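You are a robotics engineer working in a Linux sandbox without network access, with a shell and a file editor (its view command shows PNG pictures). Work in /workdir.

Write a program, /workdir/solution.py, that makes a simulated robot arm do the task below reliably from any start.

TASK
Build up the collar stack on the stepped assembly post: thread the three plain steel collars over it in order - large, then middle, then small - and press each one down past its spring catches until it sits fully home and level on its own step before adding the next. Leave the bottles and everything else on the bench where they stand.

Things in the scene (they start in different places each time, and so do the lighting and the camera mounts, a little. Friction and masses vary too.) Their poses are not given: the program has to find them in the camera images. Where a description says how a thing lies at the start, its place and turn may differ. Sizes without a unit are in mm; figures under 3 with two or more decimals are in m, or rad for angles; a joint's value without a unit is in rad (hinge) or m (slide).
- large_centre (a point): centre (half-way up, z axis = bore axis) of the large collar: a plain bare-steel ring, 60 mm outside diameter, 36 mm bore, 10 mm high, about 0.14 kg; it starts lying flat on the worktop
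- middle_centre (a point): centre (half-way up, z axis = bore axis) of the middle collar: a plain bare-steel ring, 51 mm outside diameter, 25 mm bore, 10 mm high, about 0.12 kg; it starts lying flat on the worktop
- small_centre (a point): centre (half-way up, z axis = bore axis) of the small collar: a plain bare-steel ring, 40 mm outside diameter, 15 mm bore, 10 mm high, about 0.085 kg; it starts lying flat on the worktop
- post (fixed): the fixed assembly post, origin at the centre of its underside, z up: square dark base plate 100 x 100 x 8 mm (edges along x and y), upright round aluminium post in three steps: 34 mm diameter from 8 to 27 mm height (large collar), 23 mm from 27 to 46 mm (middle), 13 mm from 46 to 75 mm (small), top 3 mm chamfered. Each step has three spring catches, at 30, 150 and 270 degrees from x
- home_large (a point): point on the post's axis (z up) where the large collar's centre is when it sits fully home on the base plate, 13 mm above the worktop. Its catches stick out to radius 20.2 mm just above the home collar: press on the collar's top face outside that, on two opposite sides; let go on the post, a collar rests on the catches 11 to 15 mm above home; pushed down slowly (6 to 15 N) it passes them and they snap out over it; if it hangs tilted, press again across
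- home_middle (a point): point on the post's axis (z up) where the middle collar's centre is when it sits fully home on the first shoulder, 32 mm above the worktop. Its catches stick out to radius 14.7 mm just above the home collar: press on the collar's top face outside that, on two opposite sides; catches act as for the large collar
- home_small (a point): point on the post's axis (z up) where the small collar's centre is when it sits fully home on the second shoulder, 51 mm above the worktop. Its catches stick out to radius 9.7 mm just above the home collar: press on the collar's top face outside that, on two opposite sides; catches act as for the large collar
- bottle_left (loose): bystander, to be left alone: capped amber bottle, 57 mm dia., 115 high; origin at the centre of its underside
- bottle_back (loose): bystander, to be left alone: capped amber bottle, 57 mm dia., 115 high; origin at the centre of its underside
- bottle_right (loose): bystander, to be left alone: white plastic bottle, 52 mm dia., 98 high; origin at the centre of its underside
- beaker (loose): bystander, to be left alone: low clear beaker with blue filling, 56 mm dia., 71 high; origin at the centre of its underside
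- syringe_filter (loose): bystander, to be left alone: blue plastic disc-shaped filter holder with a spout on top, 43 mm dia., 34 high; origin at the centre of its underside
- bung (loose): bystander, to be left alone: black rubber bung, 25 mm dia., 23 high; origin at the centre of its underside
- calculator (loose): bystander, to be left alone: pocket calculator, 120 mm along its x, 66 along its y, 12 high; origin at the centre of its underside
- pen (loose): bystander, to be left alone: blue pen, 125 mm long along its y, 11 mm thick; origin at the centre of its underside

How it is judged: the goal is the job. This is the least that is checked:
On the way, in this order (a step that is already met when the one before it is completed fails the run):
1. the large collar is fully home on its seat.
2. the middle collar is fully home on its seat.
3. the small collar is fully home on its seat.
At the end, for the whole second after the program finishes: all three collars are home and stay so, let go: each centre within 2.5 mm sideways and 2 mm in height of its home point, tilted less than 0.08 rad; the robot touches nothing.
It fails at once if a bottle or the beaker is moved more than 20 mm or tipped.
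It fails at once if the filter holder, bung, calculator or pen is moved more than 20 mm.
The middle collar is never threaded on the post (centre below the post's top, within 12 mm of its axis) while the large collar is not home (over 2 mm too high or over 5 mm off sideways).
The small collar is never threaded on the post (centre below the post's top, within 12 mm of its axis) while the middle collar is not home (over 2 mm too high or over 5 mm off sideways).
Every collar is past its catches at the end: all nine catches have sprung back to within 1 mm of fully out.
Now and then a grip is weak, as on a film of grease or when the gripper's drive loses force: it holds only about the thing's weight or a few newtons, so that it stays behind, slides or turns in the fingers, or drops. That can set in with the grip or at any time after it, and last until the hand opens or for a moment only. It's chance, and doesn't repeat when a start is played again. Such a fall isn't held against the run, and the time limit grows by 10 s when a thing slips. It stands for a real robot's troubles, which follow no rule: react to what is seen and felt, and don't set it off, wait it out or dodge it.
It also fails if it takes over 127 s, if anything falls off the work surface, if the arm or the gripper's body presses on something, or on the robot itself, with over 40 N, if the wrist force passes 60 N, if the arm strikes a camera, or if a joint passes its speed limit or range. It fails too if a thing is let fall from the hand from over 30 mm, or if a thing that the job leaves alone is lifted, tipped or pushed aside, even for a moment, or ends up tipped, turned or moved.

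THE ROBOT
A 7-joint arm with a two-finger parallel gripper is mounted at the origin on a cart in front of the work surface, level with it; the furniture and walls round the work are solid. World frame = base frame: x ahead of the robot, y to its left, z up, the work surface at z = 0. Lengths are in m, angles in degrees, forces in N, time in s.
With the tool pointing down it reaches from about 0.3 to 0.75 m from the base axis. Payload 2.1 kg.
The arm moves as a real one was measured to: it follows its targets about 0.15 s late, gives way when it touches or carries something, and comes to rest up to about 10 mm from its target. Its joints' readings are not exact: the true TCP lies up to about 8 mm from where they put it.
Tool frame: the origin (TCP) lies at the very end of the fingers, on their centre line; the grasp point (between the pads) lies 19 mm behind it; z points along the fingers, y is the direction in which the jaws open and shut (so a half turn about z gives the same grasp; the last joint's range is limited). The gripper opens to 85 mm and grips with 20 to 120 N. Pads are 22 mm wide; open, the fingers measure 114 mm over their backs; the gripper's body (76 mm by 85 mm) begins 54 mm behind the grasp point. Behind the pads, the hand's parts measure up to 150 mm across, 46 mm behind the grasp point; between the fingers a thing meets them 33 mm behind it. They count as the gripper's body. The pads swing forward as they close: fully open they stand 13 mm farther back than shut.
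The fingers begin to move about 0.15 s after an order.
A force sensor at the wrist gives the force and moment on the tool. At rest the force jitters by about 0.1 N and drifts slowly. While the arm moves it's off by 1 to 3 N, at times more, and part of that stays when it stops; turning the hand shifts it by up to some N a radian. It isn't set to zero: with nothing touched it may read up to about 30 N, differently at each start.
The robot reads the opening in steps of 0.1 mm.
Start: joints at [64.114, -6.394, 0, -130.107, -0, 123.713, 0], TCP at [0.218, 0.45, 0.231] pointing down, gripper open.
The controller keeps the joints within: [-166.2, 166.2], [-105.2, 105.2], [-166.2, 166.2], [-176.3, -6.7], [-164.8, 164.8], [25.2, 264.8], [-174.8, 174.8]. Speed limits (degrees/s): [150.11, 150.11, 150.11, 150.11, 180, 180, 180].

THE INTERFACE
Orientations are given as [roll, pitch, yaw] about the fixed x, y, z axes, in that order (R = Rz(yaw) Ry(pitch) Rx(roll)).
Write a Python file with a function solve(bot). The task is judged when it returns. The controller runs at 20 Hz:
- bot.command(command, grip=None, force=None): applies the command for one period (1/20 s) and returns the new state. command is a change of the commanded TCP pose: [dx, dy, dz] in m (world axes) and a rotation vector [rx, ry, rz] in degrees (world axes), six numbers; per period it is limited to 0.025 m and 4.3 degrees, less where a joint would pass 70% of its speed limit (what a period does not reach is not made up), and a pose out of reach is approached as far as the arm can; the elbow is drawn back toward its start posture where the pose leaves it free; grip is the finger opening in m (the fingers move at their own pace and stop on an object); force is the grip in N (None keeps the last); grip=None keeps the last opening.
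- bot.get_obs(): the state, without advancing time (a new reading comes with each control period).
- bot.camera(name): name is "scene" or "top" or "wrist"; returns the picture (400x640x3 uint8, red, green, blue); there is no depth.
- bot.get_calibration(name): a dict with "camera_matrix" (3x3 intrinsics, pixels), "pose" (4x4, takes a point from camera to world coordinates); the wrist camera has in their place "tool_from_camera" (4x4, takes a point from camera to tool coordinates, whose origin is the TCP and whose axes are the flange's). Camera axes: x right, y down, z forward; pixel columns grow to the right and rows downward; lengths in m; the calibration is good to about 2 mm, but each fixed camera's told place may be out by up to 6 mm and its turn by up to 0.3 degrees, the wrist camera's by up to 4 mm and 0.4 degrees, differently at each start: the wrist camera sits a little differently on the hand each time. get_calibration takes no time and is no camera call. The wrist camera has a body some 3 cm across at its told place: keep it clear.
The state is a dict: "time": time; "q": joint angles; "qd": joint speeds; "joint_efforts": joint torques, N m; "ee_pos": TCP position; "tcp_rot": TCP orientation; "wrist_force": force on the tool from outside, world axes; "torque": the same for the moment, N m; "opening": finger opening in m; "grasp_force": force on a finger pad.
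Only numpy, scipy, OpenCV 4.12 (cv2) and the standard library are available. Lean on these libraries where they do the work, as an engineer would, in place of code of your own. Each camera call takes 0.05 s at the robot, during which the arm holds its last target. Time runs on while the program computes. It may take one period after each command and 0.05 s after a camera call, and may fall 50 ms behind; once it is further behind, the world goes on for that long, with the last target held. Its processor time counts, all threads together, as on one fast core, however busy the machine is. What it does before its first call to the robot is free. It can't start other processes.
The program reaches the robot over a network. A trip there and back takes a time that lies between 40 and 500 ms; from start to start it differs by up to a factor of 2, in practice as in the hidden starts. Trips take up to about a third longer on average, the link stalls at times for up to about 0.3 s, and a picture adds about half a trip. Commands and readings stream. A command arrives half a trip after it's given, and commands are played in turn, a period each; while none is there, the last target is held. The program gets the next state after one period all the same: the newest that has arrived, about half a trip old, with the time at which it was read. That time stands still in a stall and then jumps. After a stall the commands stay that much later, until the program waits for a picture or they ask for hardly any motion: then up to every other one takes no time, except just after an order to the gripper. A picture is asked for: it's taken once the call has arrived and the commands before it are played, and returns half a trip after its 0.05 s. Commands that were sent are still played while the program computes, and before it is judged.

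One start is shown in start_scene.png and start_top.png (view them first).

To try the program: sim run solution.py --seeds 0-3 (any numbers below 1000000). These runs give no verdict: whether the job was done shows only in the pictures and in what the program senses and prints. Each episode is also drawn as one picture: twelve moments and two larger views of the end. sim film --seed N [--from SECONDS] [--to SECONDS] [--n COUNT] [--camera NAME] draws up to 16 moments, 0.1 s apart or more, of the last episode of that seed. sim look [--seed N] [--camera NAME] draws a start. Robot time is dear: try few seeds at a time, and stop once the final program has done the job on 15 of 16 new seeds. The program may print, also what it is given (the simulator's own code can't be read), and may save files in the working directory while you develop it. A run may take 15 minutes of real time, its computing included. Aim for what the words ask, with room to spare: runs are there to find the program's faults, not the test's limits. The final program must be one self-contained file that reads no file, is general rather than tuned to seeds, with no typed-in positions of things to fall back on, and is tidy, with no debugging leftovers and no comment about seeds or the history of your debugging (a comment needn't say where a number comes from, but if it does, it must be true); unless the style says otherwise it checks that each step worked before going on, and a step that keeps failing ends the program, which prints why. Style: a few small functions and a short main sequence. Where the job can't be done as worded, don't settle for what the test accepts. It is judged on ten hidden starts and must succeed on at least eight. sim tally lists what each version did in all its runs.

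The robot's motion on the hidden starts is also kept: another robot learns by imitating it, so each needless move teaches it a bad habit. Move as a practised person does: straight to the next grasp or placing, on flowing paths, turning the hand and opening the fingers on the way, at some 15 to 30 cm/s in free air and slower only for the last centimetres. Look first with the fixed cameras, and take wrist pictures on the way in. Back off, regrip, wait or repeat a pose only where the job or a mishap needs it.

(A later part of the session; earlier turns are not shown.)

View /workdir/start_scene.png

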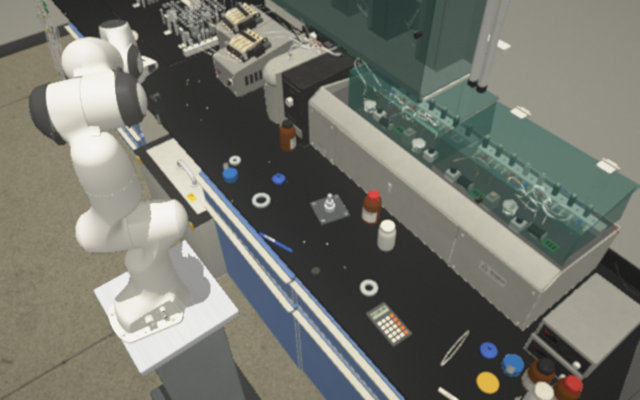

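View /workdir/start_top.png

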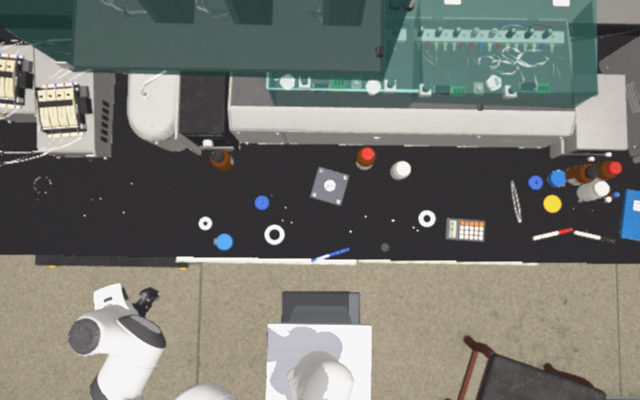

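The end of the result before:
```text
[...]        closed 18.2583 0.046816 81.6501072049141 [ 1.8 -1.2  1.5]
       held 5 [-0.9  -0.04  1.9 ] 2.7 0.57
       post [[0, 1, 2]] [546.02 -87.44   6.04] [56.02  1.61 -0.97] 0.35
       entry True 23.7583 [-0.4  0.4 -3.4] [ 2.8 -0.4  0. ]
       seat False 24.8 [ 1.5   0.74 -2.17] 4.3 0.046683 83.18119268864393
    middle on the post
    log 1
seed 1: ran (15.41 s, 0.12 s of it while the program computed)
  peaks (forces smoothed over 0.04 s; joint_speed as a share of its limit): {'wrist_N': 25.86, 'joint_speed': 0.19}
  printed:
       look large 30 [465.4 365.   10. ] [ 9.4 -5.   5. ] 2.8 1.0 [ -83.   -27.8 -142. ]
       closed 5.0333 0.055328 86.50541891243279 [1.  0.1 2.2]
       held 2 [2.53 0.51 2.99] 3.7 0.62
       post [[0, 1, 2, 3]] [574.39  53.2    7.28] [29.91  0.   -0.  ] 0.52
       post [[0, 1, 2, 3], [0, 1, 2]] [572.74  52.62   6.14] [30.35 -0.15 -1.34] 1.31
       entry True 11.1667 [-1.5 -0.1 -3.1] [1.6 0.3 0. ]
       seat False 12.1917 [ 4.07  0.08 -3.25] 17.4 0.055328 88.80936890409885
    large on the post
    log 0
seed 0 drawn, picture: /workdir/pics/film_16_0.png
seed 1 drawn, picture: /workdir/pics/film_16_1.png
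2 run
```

```bash
cd /workdir; cat > tr.py <<'E'
import pickle,sys,numpy as np
np.set_printoptions(precision=1,suppress=True,linewidth=200)
L=pickle.load(open(f'logs/{sys.argv[1]}.pkl','rb'));a,b=map(float,sys.argv[2:4]);st=int(sys.argv[4]) if len(sys.argv)>4 else 1
P=L['steps'][0][2]['ee_pos'].copy()
for i,(c,k,o) in enumerate(L['steps']):
    P=P+c[:3]
    if a<=o['time']<=b and i%st==0: print(i,f"{o['time']:.2f}",P*1e3,o['ee_pos']*1e3,np.array([o['tcp_rot'][0]%360-180,*o['tcp_rot'][1:]]),o['wrist_force'],f"{o['opening']*1e3:.1f} {o['grasp_force']:.0f}",k['grip'] and round(k['grip']*1e3))
E
python3 tr.py 0 3.6 5.6 2; python3 tr.py 0 9.8 13.2;  python3 tr.py 1 10.5 13 2;python3 tr.py 1 23.5 25.7 2
cat > pm.py <<'E'
import pickle,sys,numpy as np,cv2
ims=[]
for k in sys.argv[1:]:
    ims+=[p[1][...,::-1] for p in pickle.load(open(f'logs/{k}.pkl','rb'))['pics'][1:]]
ims+=[0*ims[0]]*(-len(ims)%3)
cv2.imwrite('m0.png',np.vstack([np.hstack(ims[i:i+3]) for i in range(0,len(ims),3)]))
E
python3 pm.py 0 1
```

View /workdir/m0.png

```text
54 3.61 [471.2 368.2  23.3] [456.8 370.   69.2] [ 0.  0. 30.] [ 0.2 -7.  -3.2] 77.9 0 78
56 3.78 [471.6 368.2  15. ] [456.7 368.   66.4] [ 0.   0.1 30. ] [ 0.2 -6.7 -2.3] 77.9 0 78
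58 3.88 [471.6 368.2   9.2] [458.4 366.   59. ] [-0.1  0.1 29.8] [ 0.1 -7.2 -2.4] 77.9 0 78
60 3.99 [471.5 368.3   5.4] [460.3 363.1  44.7] [-0.2  0.2 29.6] [-0.6 -7.1 -3.1] 77.9 0 78
62 4.08 [471.5 368.3   3. ] [461.8 361.6  32.5] [-0.2  0.2 29.7] [ 0.2 -7.  -3.5] 77.9 0 78
64 4.19 [471.5 368.4   1.7] [463.6 361.4  18.8] [-0.3  0.2 29.8] [ 0.1 -7.6 -3.8] 77.9 0 78
66 4.29 [471.4 368.4   1.1] [464.6 362.4  11.4] [-0.2  0.2 29.9] [ 0.6 -7.1 -3.4] 77.9 0 78
68 4.39 [471.4 368.4   1. ] [464.9 363.5   7.4] [-0.2  0.1 30. ] [ 0.2 -7.1 -3. ] 77.9 0 78
70 4.49 [471.4 368.4   1. ] [465.  364.1   5.6] [-0.1  0.1 30. ] [ 0.3 -7.  -3.1] 77.9 0 48
72 4.58 [471.2 368.3   1. ] [465.2 364.1   4.6] [-0.1  0.1 30. ] [ 0.4 -7.3 -3. ] 77.9 0 48
74 4.68 [471.  368.1   1.1] [465.3 363.9   4.1] [-0.1  0.1 30. ] [ 0.4 -7.3 -3.2] 77.9 0 48
76 4.76 [470.6 367.9   1.4] [465.3 364.    3.9] [-0.1  0.1 30. ] [ 0.4 -7.3 -3.1] 77.9 0 48
78 4.86 [470.3 367.6   1.9] [465.3 364.2   3.9] [-0.   0.1 30. ] [ 0.3 -7.1 -3.1] 76.6 0 48
80 4.98 [470.  367.4   2.2] [465.2 364.3   3.9] [-0.   0.1 30. ] [-1.6 -5.3 -0.7] 59.3 2 48
82 5.09 [469.9 367.3   2. ] [466.9 365.4   5.8] [-0.  -0.2 30.1] [ 0.3 -7.  -4. ] 55.3 86 48
84 5.19 [466.  364.6   6.3] [466.6 365.1   4.8] [-0.  -0.1 30.1] [-0.5 -7.5  0.1] 55.3 87 48
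86 5.29 [462.4 362.   15.2] [466.6 365.1   4.8] [-0.1 -0.1 30.1] [-0.6 -7.5  1.3] 55.3 87 48
88 5.38 [461.1 361.   28.4] [466.6 365.1   4.7] [-0.1 -0.1 30.1] [-1.  -7.8  2.2] 55.3 87 48
90 5.49 [460.7 360.6  45.4] [466.6 365.1   4.7] [-0.1 -0.1 30.1] [-1.4 -8.2  3.7] 55.3 87 48
92 5.57 [460.6 360.3  63.8] [466.6 365.1   4.8] [-0.1 -0.1 30.1] [-1.  -7.8  2.4] 55.3 87 48
156 9.84 [575.1  52.5  55.5] [572.7  53.9  53.7] [-0.   0.1 -0. ] [-0.5 -7.  -4.6] 55.3 86 48
157 9.89 [573.1  52.4  54.8] [572.7  53.9  53.7] [-0.   0.1 -0. ] [-0.4 -7.  -4.6] 55.3 86 48
158 9.94 [573.   52.2  51.8] [572.7  53.9  53.7] [-0.   0.1 -0. ] [-0.6 -6.9 -4.7] 55.3 86 48
159 10.02 [573.5  52.1  48.5] [572.7  53.9  53.7] [-0.   0.1 -0. ] [-0.5 -6.9 -4.8] 55.3 86 48
160 10.06 [573.8  52.1  46.1] [572.7  53.9  53.7] [-0.   0.1 -0. ] [-0.5 -7.  -4.7] 55.3 86 48
161 10.07 [573.9  52.   44.1] [572.7  53.9  53.6] [-0.   0.1 -0. ] [-0.5 -7.  -4.7] 55.3 86 48
162 10.12 [574.   52.   42.3] [572.7  53.9  53.7] [-0.   0.1 -0. ] [-0.5 -6.9 -4.6] 55.3 86 48
163 10.21 [574.   52.   40.7] [572.7  53.9  53.7] [-0.   0.1 -0. ] [-0.5 -6.9 -4.5] 55.3 86 48
164 10.26 [574.   52.   39.1] [572.5  53.9  53.5] [-0.   0.1 -0. ] [-0.1 -7.  -4.2] 55.3 86 48
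165 10.29 [574.1  52.   37.5] [572.1  53.8  53.3] [-0.   0.1 -0. ] [ 0.3 -7.2 -4.2] 55.3 86 48
166 10.34 [574.1  52.   36. ] [571.1  53.6  52.4] [-0.   0.2 -0. ] [ 0.2 -7.3 -4.3] 55.3 86 48
167 10.39 [574.   52.   35.4] [569.9  53.4  51. ] [-0.   0.3 -0. ] [-0.3 -7.1 -4.4] 55.3 86 48
168 10.44 [574.   52.   35.4] [568.8  53.2  49.3] [-0.   0.3 -0. ] [-0.6 -7.1 -3.9] 55.3 86 48
169 10.49 [575.   52.1  35.3] [568.1  53.   47.3] [-0.   0.3  0. ] [-0.2 -7.2 -4.6] 55.3 86 48
170 10.55 [576.   52.2  33.7] [567.7  52.9  44.9] [-0.1  0.3  0. ] [-0.6 -7.5 -4.9] 55.3 86 48
171 10.60 [576.7  52.3  32.2] [567.9  52.7  42.9] [-0.1  0.2  0. ] [ 0.4 -7.2 -4.6] 55.3 86 48
172 10.66 [577.1  52.3  30.7] [568.   52.5  40.6] [-0.1  0.2  0.1] [-0.6 -7.2 -4.7] 55.3 86 48
173 10.71 [577.4  52.4  29.2] [567.9  52.5  38.7] [-0.1  0.2  0.1] [-0.4 -7.3 -4.4] 55.3 86 48
174 10.77 [577.6  52.5  27.7] [567.9  52.6  36.8] [-0.1  0.2  0.1] [-0.5 -7.  -5. ] 55.3 86 48
175 10.82 [577.8  52.5  26.2] [568.   52.6  35.6] [-0.1  0.2  0.1] [-0.6 -6.8 -4.9] 55.3 86 48
176 10.86 [578.   52.6  24.6] [568.1  52.6  35. ] [-0.1  0.2  0.1] [-0.4 -6.9 -4.7] 55.3 86 48
177 10.91 [578.1  52.6  23.1] [568.1  52.6  34.7] [-0.1  0.2  0.1] [-0.2 -7.  -4.6] 55.3 86 48
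178 10.95 [578.3  52.7  21.6] [568.2  52.7  34.6] [-0.1  0.1  0.1] [-0.2 -6.9 -4.4] 55.3 86 48
179 11.00 [578.4  52.7  20.4] [568.3  52.8  34.4] [-0.1  0.1  0.1] [-0.4 -7.2 -4.3] 55.3 86 48
180 11.06 [578.5  52.8  20.1] [568.3  52.9  33.6] [-0.1  0.1  0.1] [-0.7 -7.  -4.1] 55.3 86 48
181 11.11 [578.6  52.8  19.4] [568.5  53.   32.7] [-0.1  0.1  0.1] [-0.5 -7.  -4.3] 55.3 86 48
182 11.17 [578.7  52.8  18.5] [568.7  53.   31.4] [-0.1  0.1  0.1] [-2.6 -7.3  3. ] 55.3 87 48
183 11.22 [578.3  52.8  17. ] [569.4  53.1  31.6] [-0.   0.1  0.1] [-0.6 -6.9 -2.1] 55.3 87 48
184 11.25 [577.9  52.8  15.5] [569.7  53.1  31.5] [-0.   0.1  0.1] [-0.8 -7.1 -1.4] 55.3 87 48
185 11.28 [577.2  52.8  14. ] [569.9  53.1  31.3] [-0.   0.   0.1] [-1.8 -7.1  1.4] 55.3 87 48
186 11.33 [576.5  52.7  12.5] [570.2  53.1  31.1] [-0.   0.   0.1] [-1.7 -7.   1.8] 55.3 87 48
187 11.39 [575.8  52.7  11. ] [570.7  53.2  30.8] [-0.  -0.1  0.1] [-1.1 -7.3  1.9] 55.3 87 48
188 11.44 [575.3  52.6   9.6] [571.6  53.   30. ] [-0.  -0.2  0.1] [ 0.9 -8.2 -1.4] 55.3 87 48
189 11.52 [574.8  52.6   8.1] [572.8  52.5  27.6] [-0.1 -0.4  0.1] [ 1.1 -7.4  0.3] 55.3 87 48
190 11.57 [574.4  52.6   6.6] [573.8  52.5  26.4] [-0.  -0.5  0.1] [-1.  -7.8  4.9] 55.3 88 48
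191 11.62 [574.3  52.6   5.1] [574.1  52.6  26.1] [-0.  -0.5  0.1] [-0.8 -7.7  3.3] 55.3 87 48
192 11.67 [574.1  52.6   3.7] [574.2  52.6  26. ] [-0.  -0.5  0.1] [-0.  -7.7  3.6] 55.3 87 48
193 11.72 [574.   52.6   2.2] [574.1  52.6  25.9] [-0.  -0.5  0.1] [-0.3 -7.8  4.8] 55.3 88 48
194 11.77 [574.   52.6   0.7] [574.1  52.6  25.8] [-0.  -0.5  0.1] [-0.6 -7.7  6.4] 55.3 88 48
195 11.82 [574.   52.7  -0.8] [574.1  52.6  25.7] [-0.  -0.5  0.1] [-1.  -7.7  7.9] 55.3 88 48
196 11.87 [573.9  52.7  -2.3] [574.1  52.6  25.6] [-0.  -0.5  0.1] [-1.1 -7.8  8.5] 55.3 88 48
197 11.92 [573.9  52.7  -3.8] [574.2  52.6  25.3] [ 0.  -0.5  0.1] [-1.4 -7.7 10.3] 55.3 88 48
198 11.97 [573.9  52.7  -5.3] [574.2  52.6  25. ] [ 0.  -0.5  0.1] [-1.  -8.1 11. ] 55.3 88 48
199 12.01 [573.9  52.7  -6.8] [574.2  52.6  24.6] [ 0.  -0.5  0.1] [-0.2 -7.6  7. ] 55.3 88 48
200 12.06 [574.4  52.8  -8.4] [574.   52.8  22.8] [ 0.  -0.6  0.1] [ 2.6 -7.8 -1.1] 55.3 87 48
201 12.11 [575.4  52.9 -10. ] [573.8  53.3  18.9] [ 0.  -0.7  0. ] [ 3.3 -7.9 -1.7] 55.3 87 48
202 12.14 [576.1  53.  -11.6] [573.9  53.3  15.7] [ 0.  -0.7  0. ] [ 4.  -7.3 -1.3] 55.3 87 48
203 12.19 [576.5  53.1 -13.1] [574.3  53.2  12.2] [-0.  -0.9  0. ] [-4.6 -7.  12.9] 55.3 89 48
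204 12.25 [576.7  53.1  -9.3] [574.4  53.3  12.4] [-0.  -0.9  0.1] [-0.8 -6.9  9.5] 55.3 89 48
205 12.30 [576.1  53.   -5.4] [574.4  53.2  12.4] [-0.  -0.9  0.1] [-0.8 -6.9  9.9] 55.3 89 48
206 12.37 [575.2  52.9  -1.5] [574.4  53.2  12.3] [-0.  -0.9  0.1] [-1.1 -7.  11.1] 55.3 89 48
207 12.42 [573.3  52.8   2.7] [574.4  53.2  12.3] [-0.  -0.9  0.1] [-1.5 -7.2 12.7] 55.3 89 48
208 12.47 [571.1  52.7   6.9] [574.3  53.2  12.2] [ 0.  -0.9  0.1] [-1.8 -7.1 14.2] 55.3 89 48
209 12.52 [568.2  52.5  13.5] [574.3  53.2  12.2] [ 0.  -0.9  0.1] [-2.2 -7.1 15.6] 55.3 89 48
210 12.56 [566.4  52.4  15.1] [574.3  53.2  12.2] [ 0.  -0.9  0.1] [-2.4 -7.2 16.7] 55.3 89 72
211 12.61 [565.4  52.3  16.1] [574.3  53.2  12.1] [ 0.  -0.9  0.1] [-2.8 -7.1 18.3] 55.3 89 72
212 12.66 [564.7  52.3  16.7] [574.3  53.2  12.1] [ 0.  -0.9  0.1] [-3.3 -7.2 19.1] 55.3 90 72
213 12.66 [564.4  52.3  17. ] [574.3  53.2  12.1] [ 0.  -0.9  0.1] [-3.3 -7.2 19.1] 55.3 90 72
214 12.68 [564.1  52.3  17.3] [574.4  53.2  12.2] [ 0.  -0.9  0.1] [-4.1 -7.3 18.7] 55.3 89 72
215 12.73 [564.   52.3  17.5] [574.4  53.2  12.2] [ 0.  -0.9  0.1] [-5.1 -7.4 18.5] 55.3 89 72
216 12.86 [563.9  52.2  18.1] [574.5  53.2  12.4] [-0.  -0.9  0.1] [-2.7 -7.3  9.3] 55.3 88 72
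217 12.90 [563.9  52.2  19.4] [574.6  53.2  12.6] [-0.  -0.9  0.1] [-1.5 -7.2  5.3] 55.3 88 72
218 12.95 [563.8  52.2  21.8] [574.6  53.2  12.7] [-0.  -0.9  0.1] [ 0.3 -7.3  0.6] 55.3 87 72
219 13.02 [563.8  52.2  25.7] [574.2  53.3  12.7] [-0.  -0.8  0.1] [ 0.2 -7.3 -2.5] 56.0 69 72
220 13.07 [563.8  52.2  31.1] [572.8  53.5  12.2] [ 0.  -0.5  0.1] [-0.7 -7.  -3. ] 62.4 0 72
221 13.12 [563.8  52.1  37.9] [571.6  53.7  11.8] [ 0.  -0.3  0.1] [-0.5 -6.6 -3.1] 69.4 0 72
222 13.17 [563.8  52.1  45.9] [571.   53.8  11.6] [ 0.  -0.2  0.1] [-0.4 -6.8 -2.9] 72.0 0 72
223 13.20 [563.7  52.   54.7] [570.7  53.9  11.5] [ 0.  -0.1  0.1] [-0.4 -7.  -3. ] 72.0 0 72
178 10.59 [554.2 -89.6  23. ] [544.5 -86.3  33.1] [-0.   0.2  0.1] [  5.5   5.8 -14. ] 55.5 85 48
180 10.71 [554.5 -89.6  19.9] [544.8 -86.2  32.4] [-0.   0.1  0.1] [  5.5   5.6 -13.5] 55.5 85 48
182 10.81 [554.7 -89.6  17.7] [545.4 -86.3  31.1] [-0.   0.1  0.1] [  5.6   5.2 -12.9] 55.5 85 48
184 10.88 [554.6 -89.5  15.3] [546.2 -86.7  29.5] [-0.   0.   0.1] [  5.9   5.6 -13. ] 55.5 85 48
186 11.01 [554.3 -89.4  12.3] [547.4 -86.9  27. ] [-0.  -0.   0.1] [ 3.3  6.  -6.9] 55.5 86 48
188 11.11 [553.1 -89.1   9.4] [547.4 -86.9  26.8] [-0. -0.  0.] [ 3.9  5.8 -6.2] 55.5 86 48
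190 11.20 [552.9 -89.    6.4] [547.4 -86.9  26.7] [ 0. -0.  0.] [ 3.6  6.  -4.8] 55.5 86 48
192 11.27 [553.3 -89.    3.4] [547.4 -86.9  26.6] [ 0. -0.  0.] [ 3.1  6.  -2.8] 55.5 86 48
194 11.40 [553.8 -89.1   0.3] [547.5 -86.7  26.1] [ 0.1 -0.   0. ] [2.6 6.  0.1] 55.5 87 48
196 11.50 [553.9 -89.   -2.7] [547.6 -86.5  25.3] [ 0.1 -0.1 -0. ] [ 4.2  5.8 -2.5] 55.5 86 48
198 11.56 [554.  -89.   -5.8] [547.6 -86.5  23.9] [ 0.1 -0.1 -0. ] [ 5.1  5.1 -8. ] 55.5 86 48
200 11.70 [554.  -89.   -8.8] [547.4 -86.3  12.5] [-0.  -0.2  0.1] [-15.7   9.   63.4] 55.5 94 48
202 11.77 [554.  -88.9 -11.8] [548.1 -86.8  12.9] [-0.1 -0.3  0.1] [1.7 6.7 1.7] 55.5 87 48
204 11.88 [554.  -88.9 -14.8] [548.  -86.8  12.8] [-0.  -0.3  0.1] [1.3 6.5 3.6] 55.5 87 48
206 11.99 [554.  -88.8 -17.8] [548.  -86.7  12.8] [-0.  -0.3  0.1] [1.  6.6 5.9] 55.5 87 48
208 12.10 [554.  -88.8 -14.4] [547.9 -86.8  12.7] [ 0.  -0.2  0.1] [0.5 6.6 8.8] 55.5 88 48
210 12.20 [554.  -88.8  -4.5] [547.8 -86.8  12.6] [ 0.  -0.2  0.1] [ 0.   6.7 11.8] 55.5 88 48
212 12.27 [552.8 -88.7   5.5] [547.8 -86.8  12.6] [ 0.  -0.2  0.1] [-0.6  6.7 13.7] 55.5 88 48
214 12.40 [545.3 -87.2  15.5] [547.8 -86.8  12.5] [ 0.  -0.2  0.1] [-1.7  7.1 17.7] 55.5 89 72
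216 12.51 [542.6 -86.7  17.2] [548.  -86.8  12.7] [ 0.  -0.3  0.1] [-2.6  7.4 13.2] 55.5 88 72
218 12.57 [541.7 -86.6  17.9] [548.1 -86.8  12.8] [ 0.  -0.3  0.1] [-1.4  7.1  7.2] 55.5 88 72
220 12.70 [541.3 -86.5  18.7] [548.3 -86.9  13.2] [-0.1 -0.3  0.1] [ 1.6  6.  -7. ] 55.5 86 72
222 12.79 [541.2 -86.5  22.5] [548.2 -86.9  13.2] [-0.1 -0.3  0.1] [  5.7   5.8 -13.8] 57.9 26 72
224 12.90 [541.1 -86.5  31.7] [547.7 -86.5  12.8] [-0.  -0.2  0.1] [  5.6   5.8 -12. ] 71.6 0 72
226 12.98 [541.  -86.6  46.4] [547.5 -86.2  12.8] [ 0.  -0.2  0.1] [  5.6   5.6 -12.1] 72.0 0 72
418 23.54 [554.9 -90.1  40.8] [546.5 -87.5  54.9] [-0.1  0.1  0.1] [  5.6   6.  -13.5] 46.7 82 39
420 23.68 [554.9 -90.1  40.4] [546.6 -87.1  53.1] [-0.   0.1  0.1] [  4.8   5.7 -13.3] 46.7 82 39
422 23.81 [554.8 -90.   37.4] [546.8 -87.2  49.2] [-0.   0.   0.1] [  6.5   6.  -13. ] 46.7 82 39
424 23.91 [554.2 -89.7  34.5] [547.8 -87.3  47.3] [-0.  -0.1  0.1] [ 4.1  5.8 -8.3] 46.7 83 39
426 24.01 [553.3 -89.5  31.5] [547.7 -87.3  47.2] [-0.  -0.1  0.1] [ 4.4  5.7 -8.6] 46.7 83 39
428 24.06 [553.  -89.4  28.5] [547.7 -87.3  47.1] [ 0.  -0.1  0.1] [ 4.5  5.8 -8.5] 46.7 83 39
430 24.06 [553.2 -89.3  25.5] [547.7 -87.3  47.1] [ 0.  -0.1  0.1] [ 4.5  5.8 -8.5] 46.7 83 39
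432 24.24 [553.6 -89.3  22.5] [547.7 -87.3  47. ] [ 0.  -0.1  0.1] [ 4.2  5.8 -6.4] 46.7 83 39
434 24.41 [554.  -89.4  19.4] [547.9 -87.1  46.4] [ 0.1 -0.1  0.1] [ 3.3  5.9 -2.8] 46.7 83 39
436 24.50 [554.6 -89.4  16.4] [548.  -87.   45.7] [ 0.1 -0.1  0.1] [ 3.   5.9 -1.3] 46.7 84 39
438 24.58 [555.3 -89.5  13.3] [548.1 -86.9  45.2] [ 0.1 -0.1  0.1] [ 3.4  6.  -2.1] 46.7 83 39
440 24.70 [555.7 -89.5  10.3] [547.7 -87.   38.8] [ 0.  -0.1  0.1] [  5.6   6.5 -11.1] 46.7 83 39
442 24.80 [555.8 -89.5   7.3] [548.4 -86.7  33. ] [-0.1 -0.2  0.1] [ 5.9  5.8 -9.2] 46.7 83 39
444 24.92 [554.8 -89.3  15.1] [548.7 -86.7  32.9] [-0.  -0.2  0.1] [ 3.1  6.4 -1.4] 46.7 84 39
446 25.02 [553.5 -89.2  23.1] [548.7 -86.7  32.8] [-0.  -0.2  0.1] [2.6 6.5 1.3] 46.7 84 39
448 25.11 [549.1 -88.3  33.9] [548.7 -86.7  32.7] [ 0.  -0.2  0.1] [1.9 6.6 3.8] 46.7 84 39
450 25.22 [545.  -87.6  36.8] [548.6 -86.7  32.6] [ 0.  -0.2  0.1] [1.  6.7 7.4] 46.7 85 63
452 25.31 [543.6 -87.3  37.8] [548.6 -86.8  32.6] [ 0.  -0.2  0.1] [ 0.2  6.8 10.1] 46.7 85 63
454 25.41 [543.1 -87.2  38.3] [548.7 -86.7  32.6] [ 0.  -0.2  0.1] [-0.8  7.2  9.4] 46.7 85 63
456 25.48 [542.9 -87.2  40.1] [548.9 -86.8  32.7] [ 0.  -0.2  0. ] [-1.   7.2  6.6] 46.7 85 63
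458 25.59 [542.8 -87.2  46.2] [549.  -86.8  33. ] [-0.  -0.3  0. ] [ 0.8  6.7 -1.6] 46.7 84 63
460 25.67 [542.7 -87.3  58.1] [549.  -86.8  33.1] [-0.  -0.3  0.1] [ 2.1  6.3 -7.3] 46.7 83 63
```

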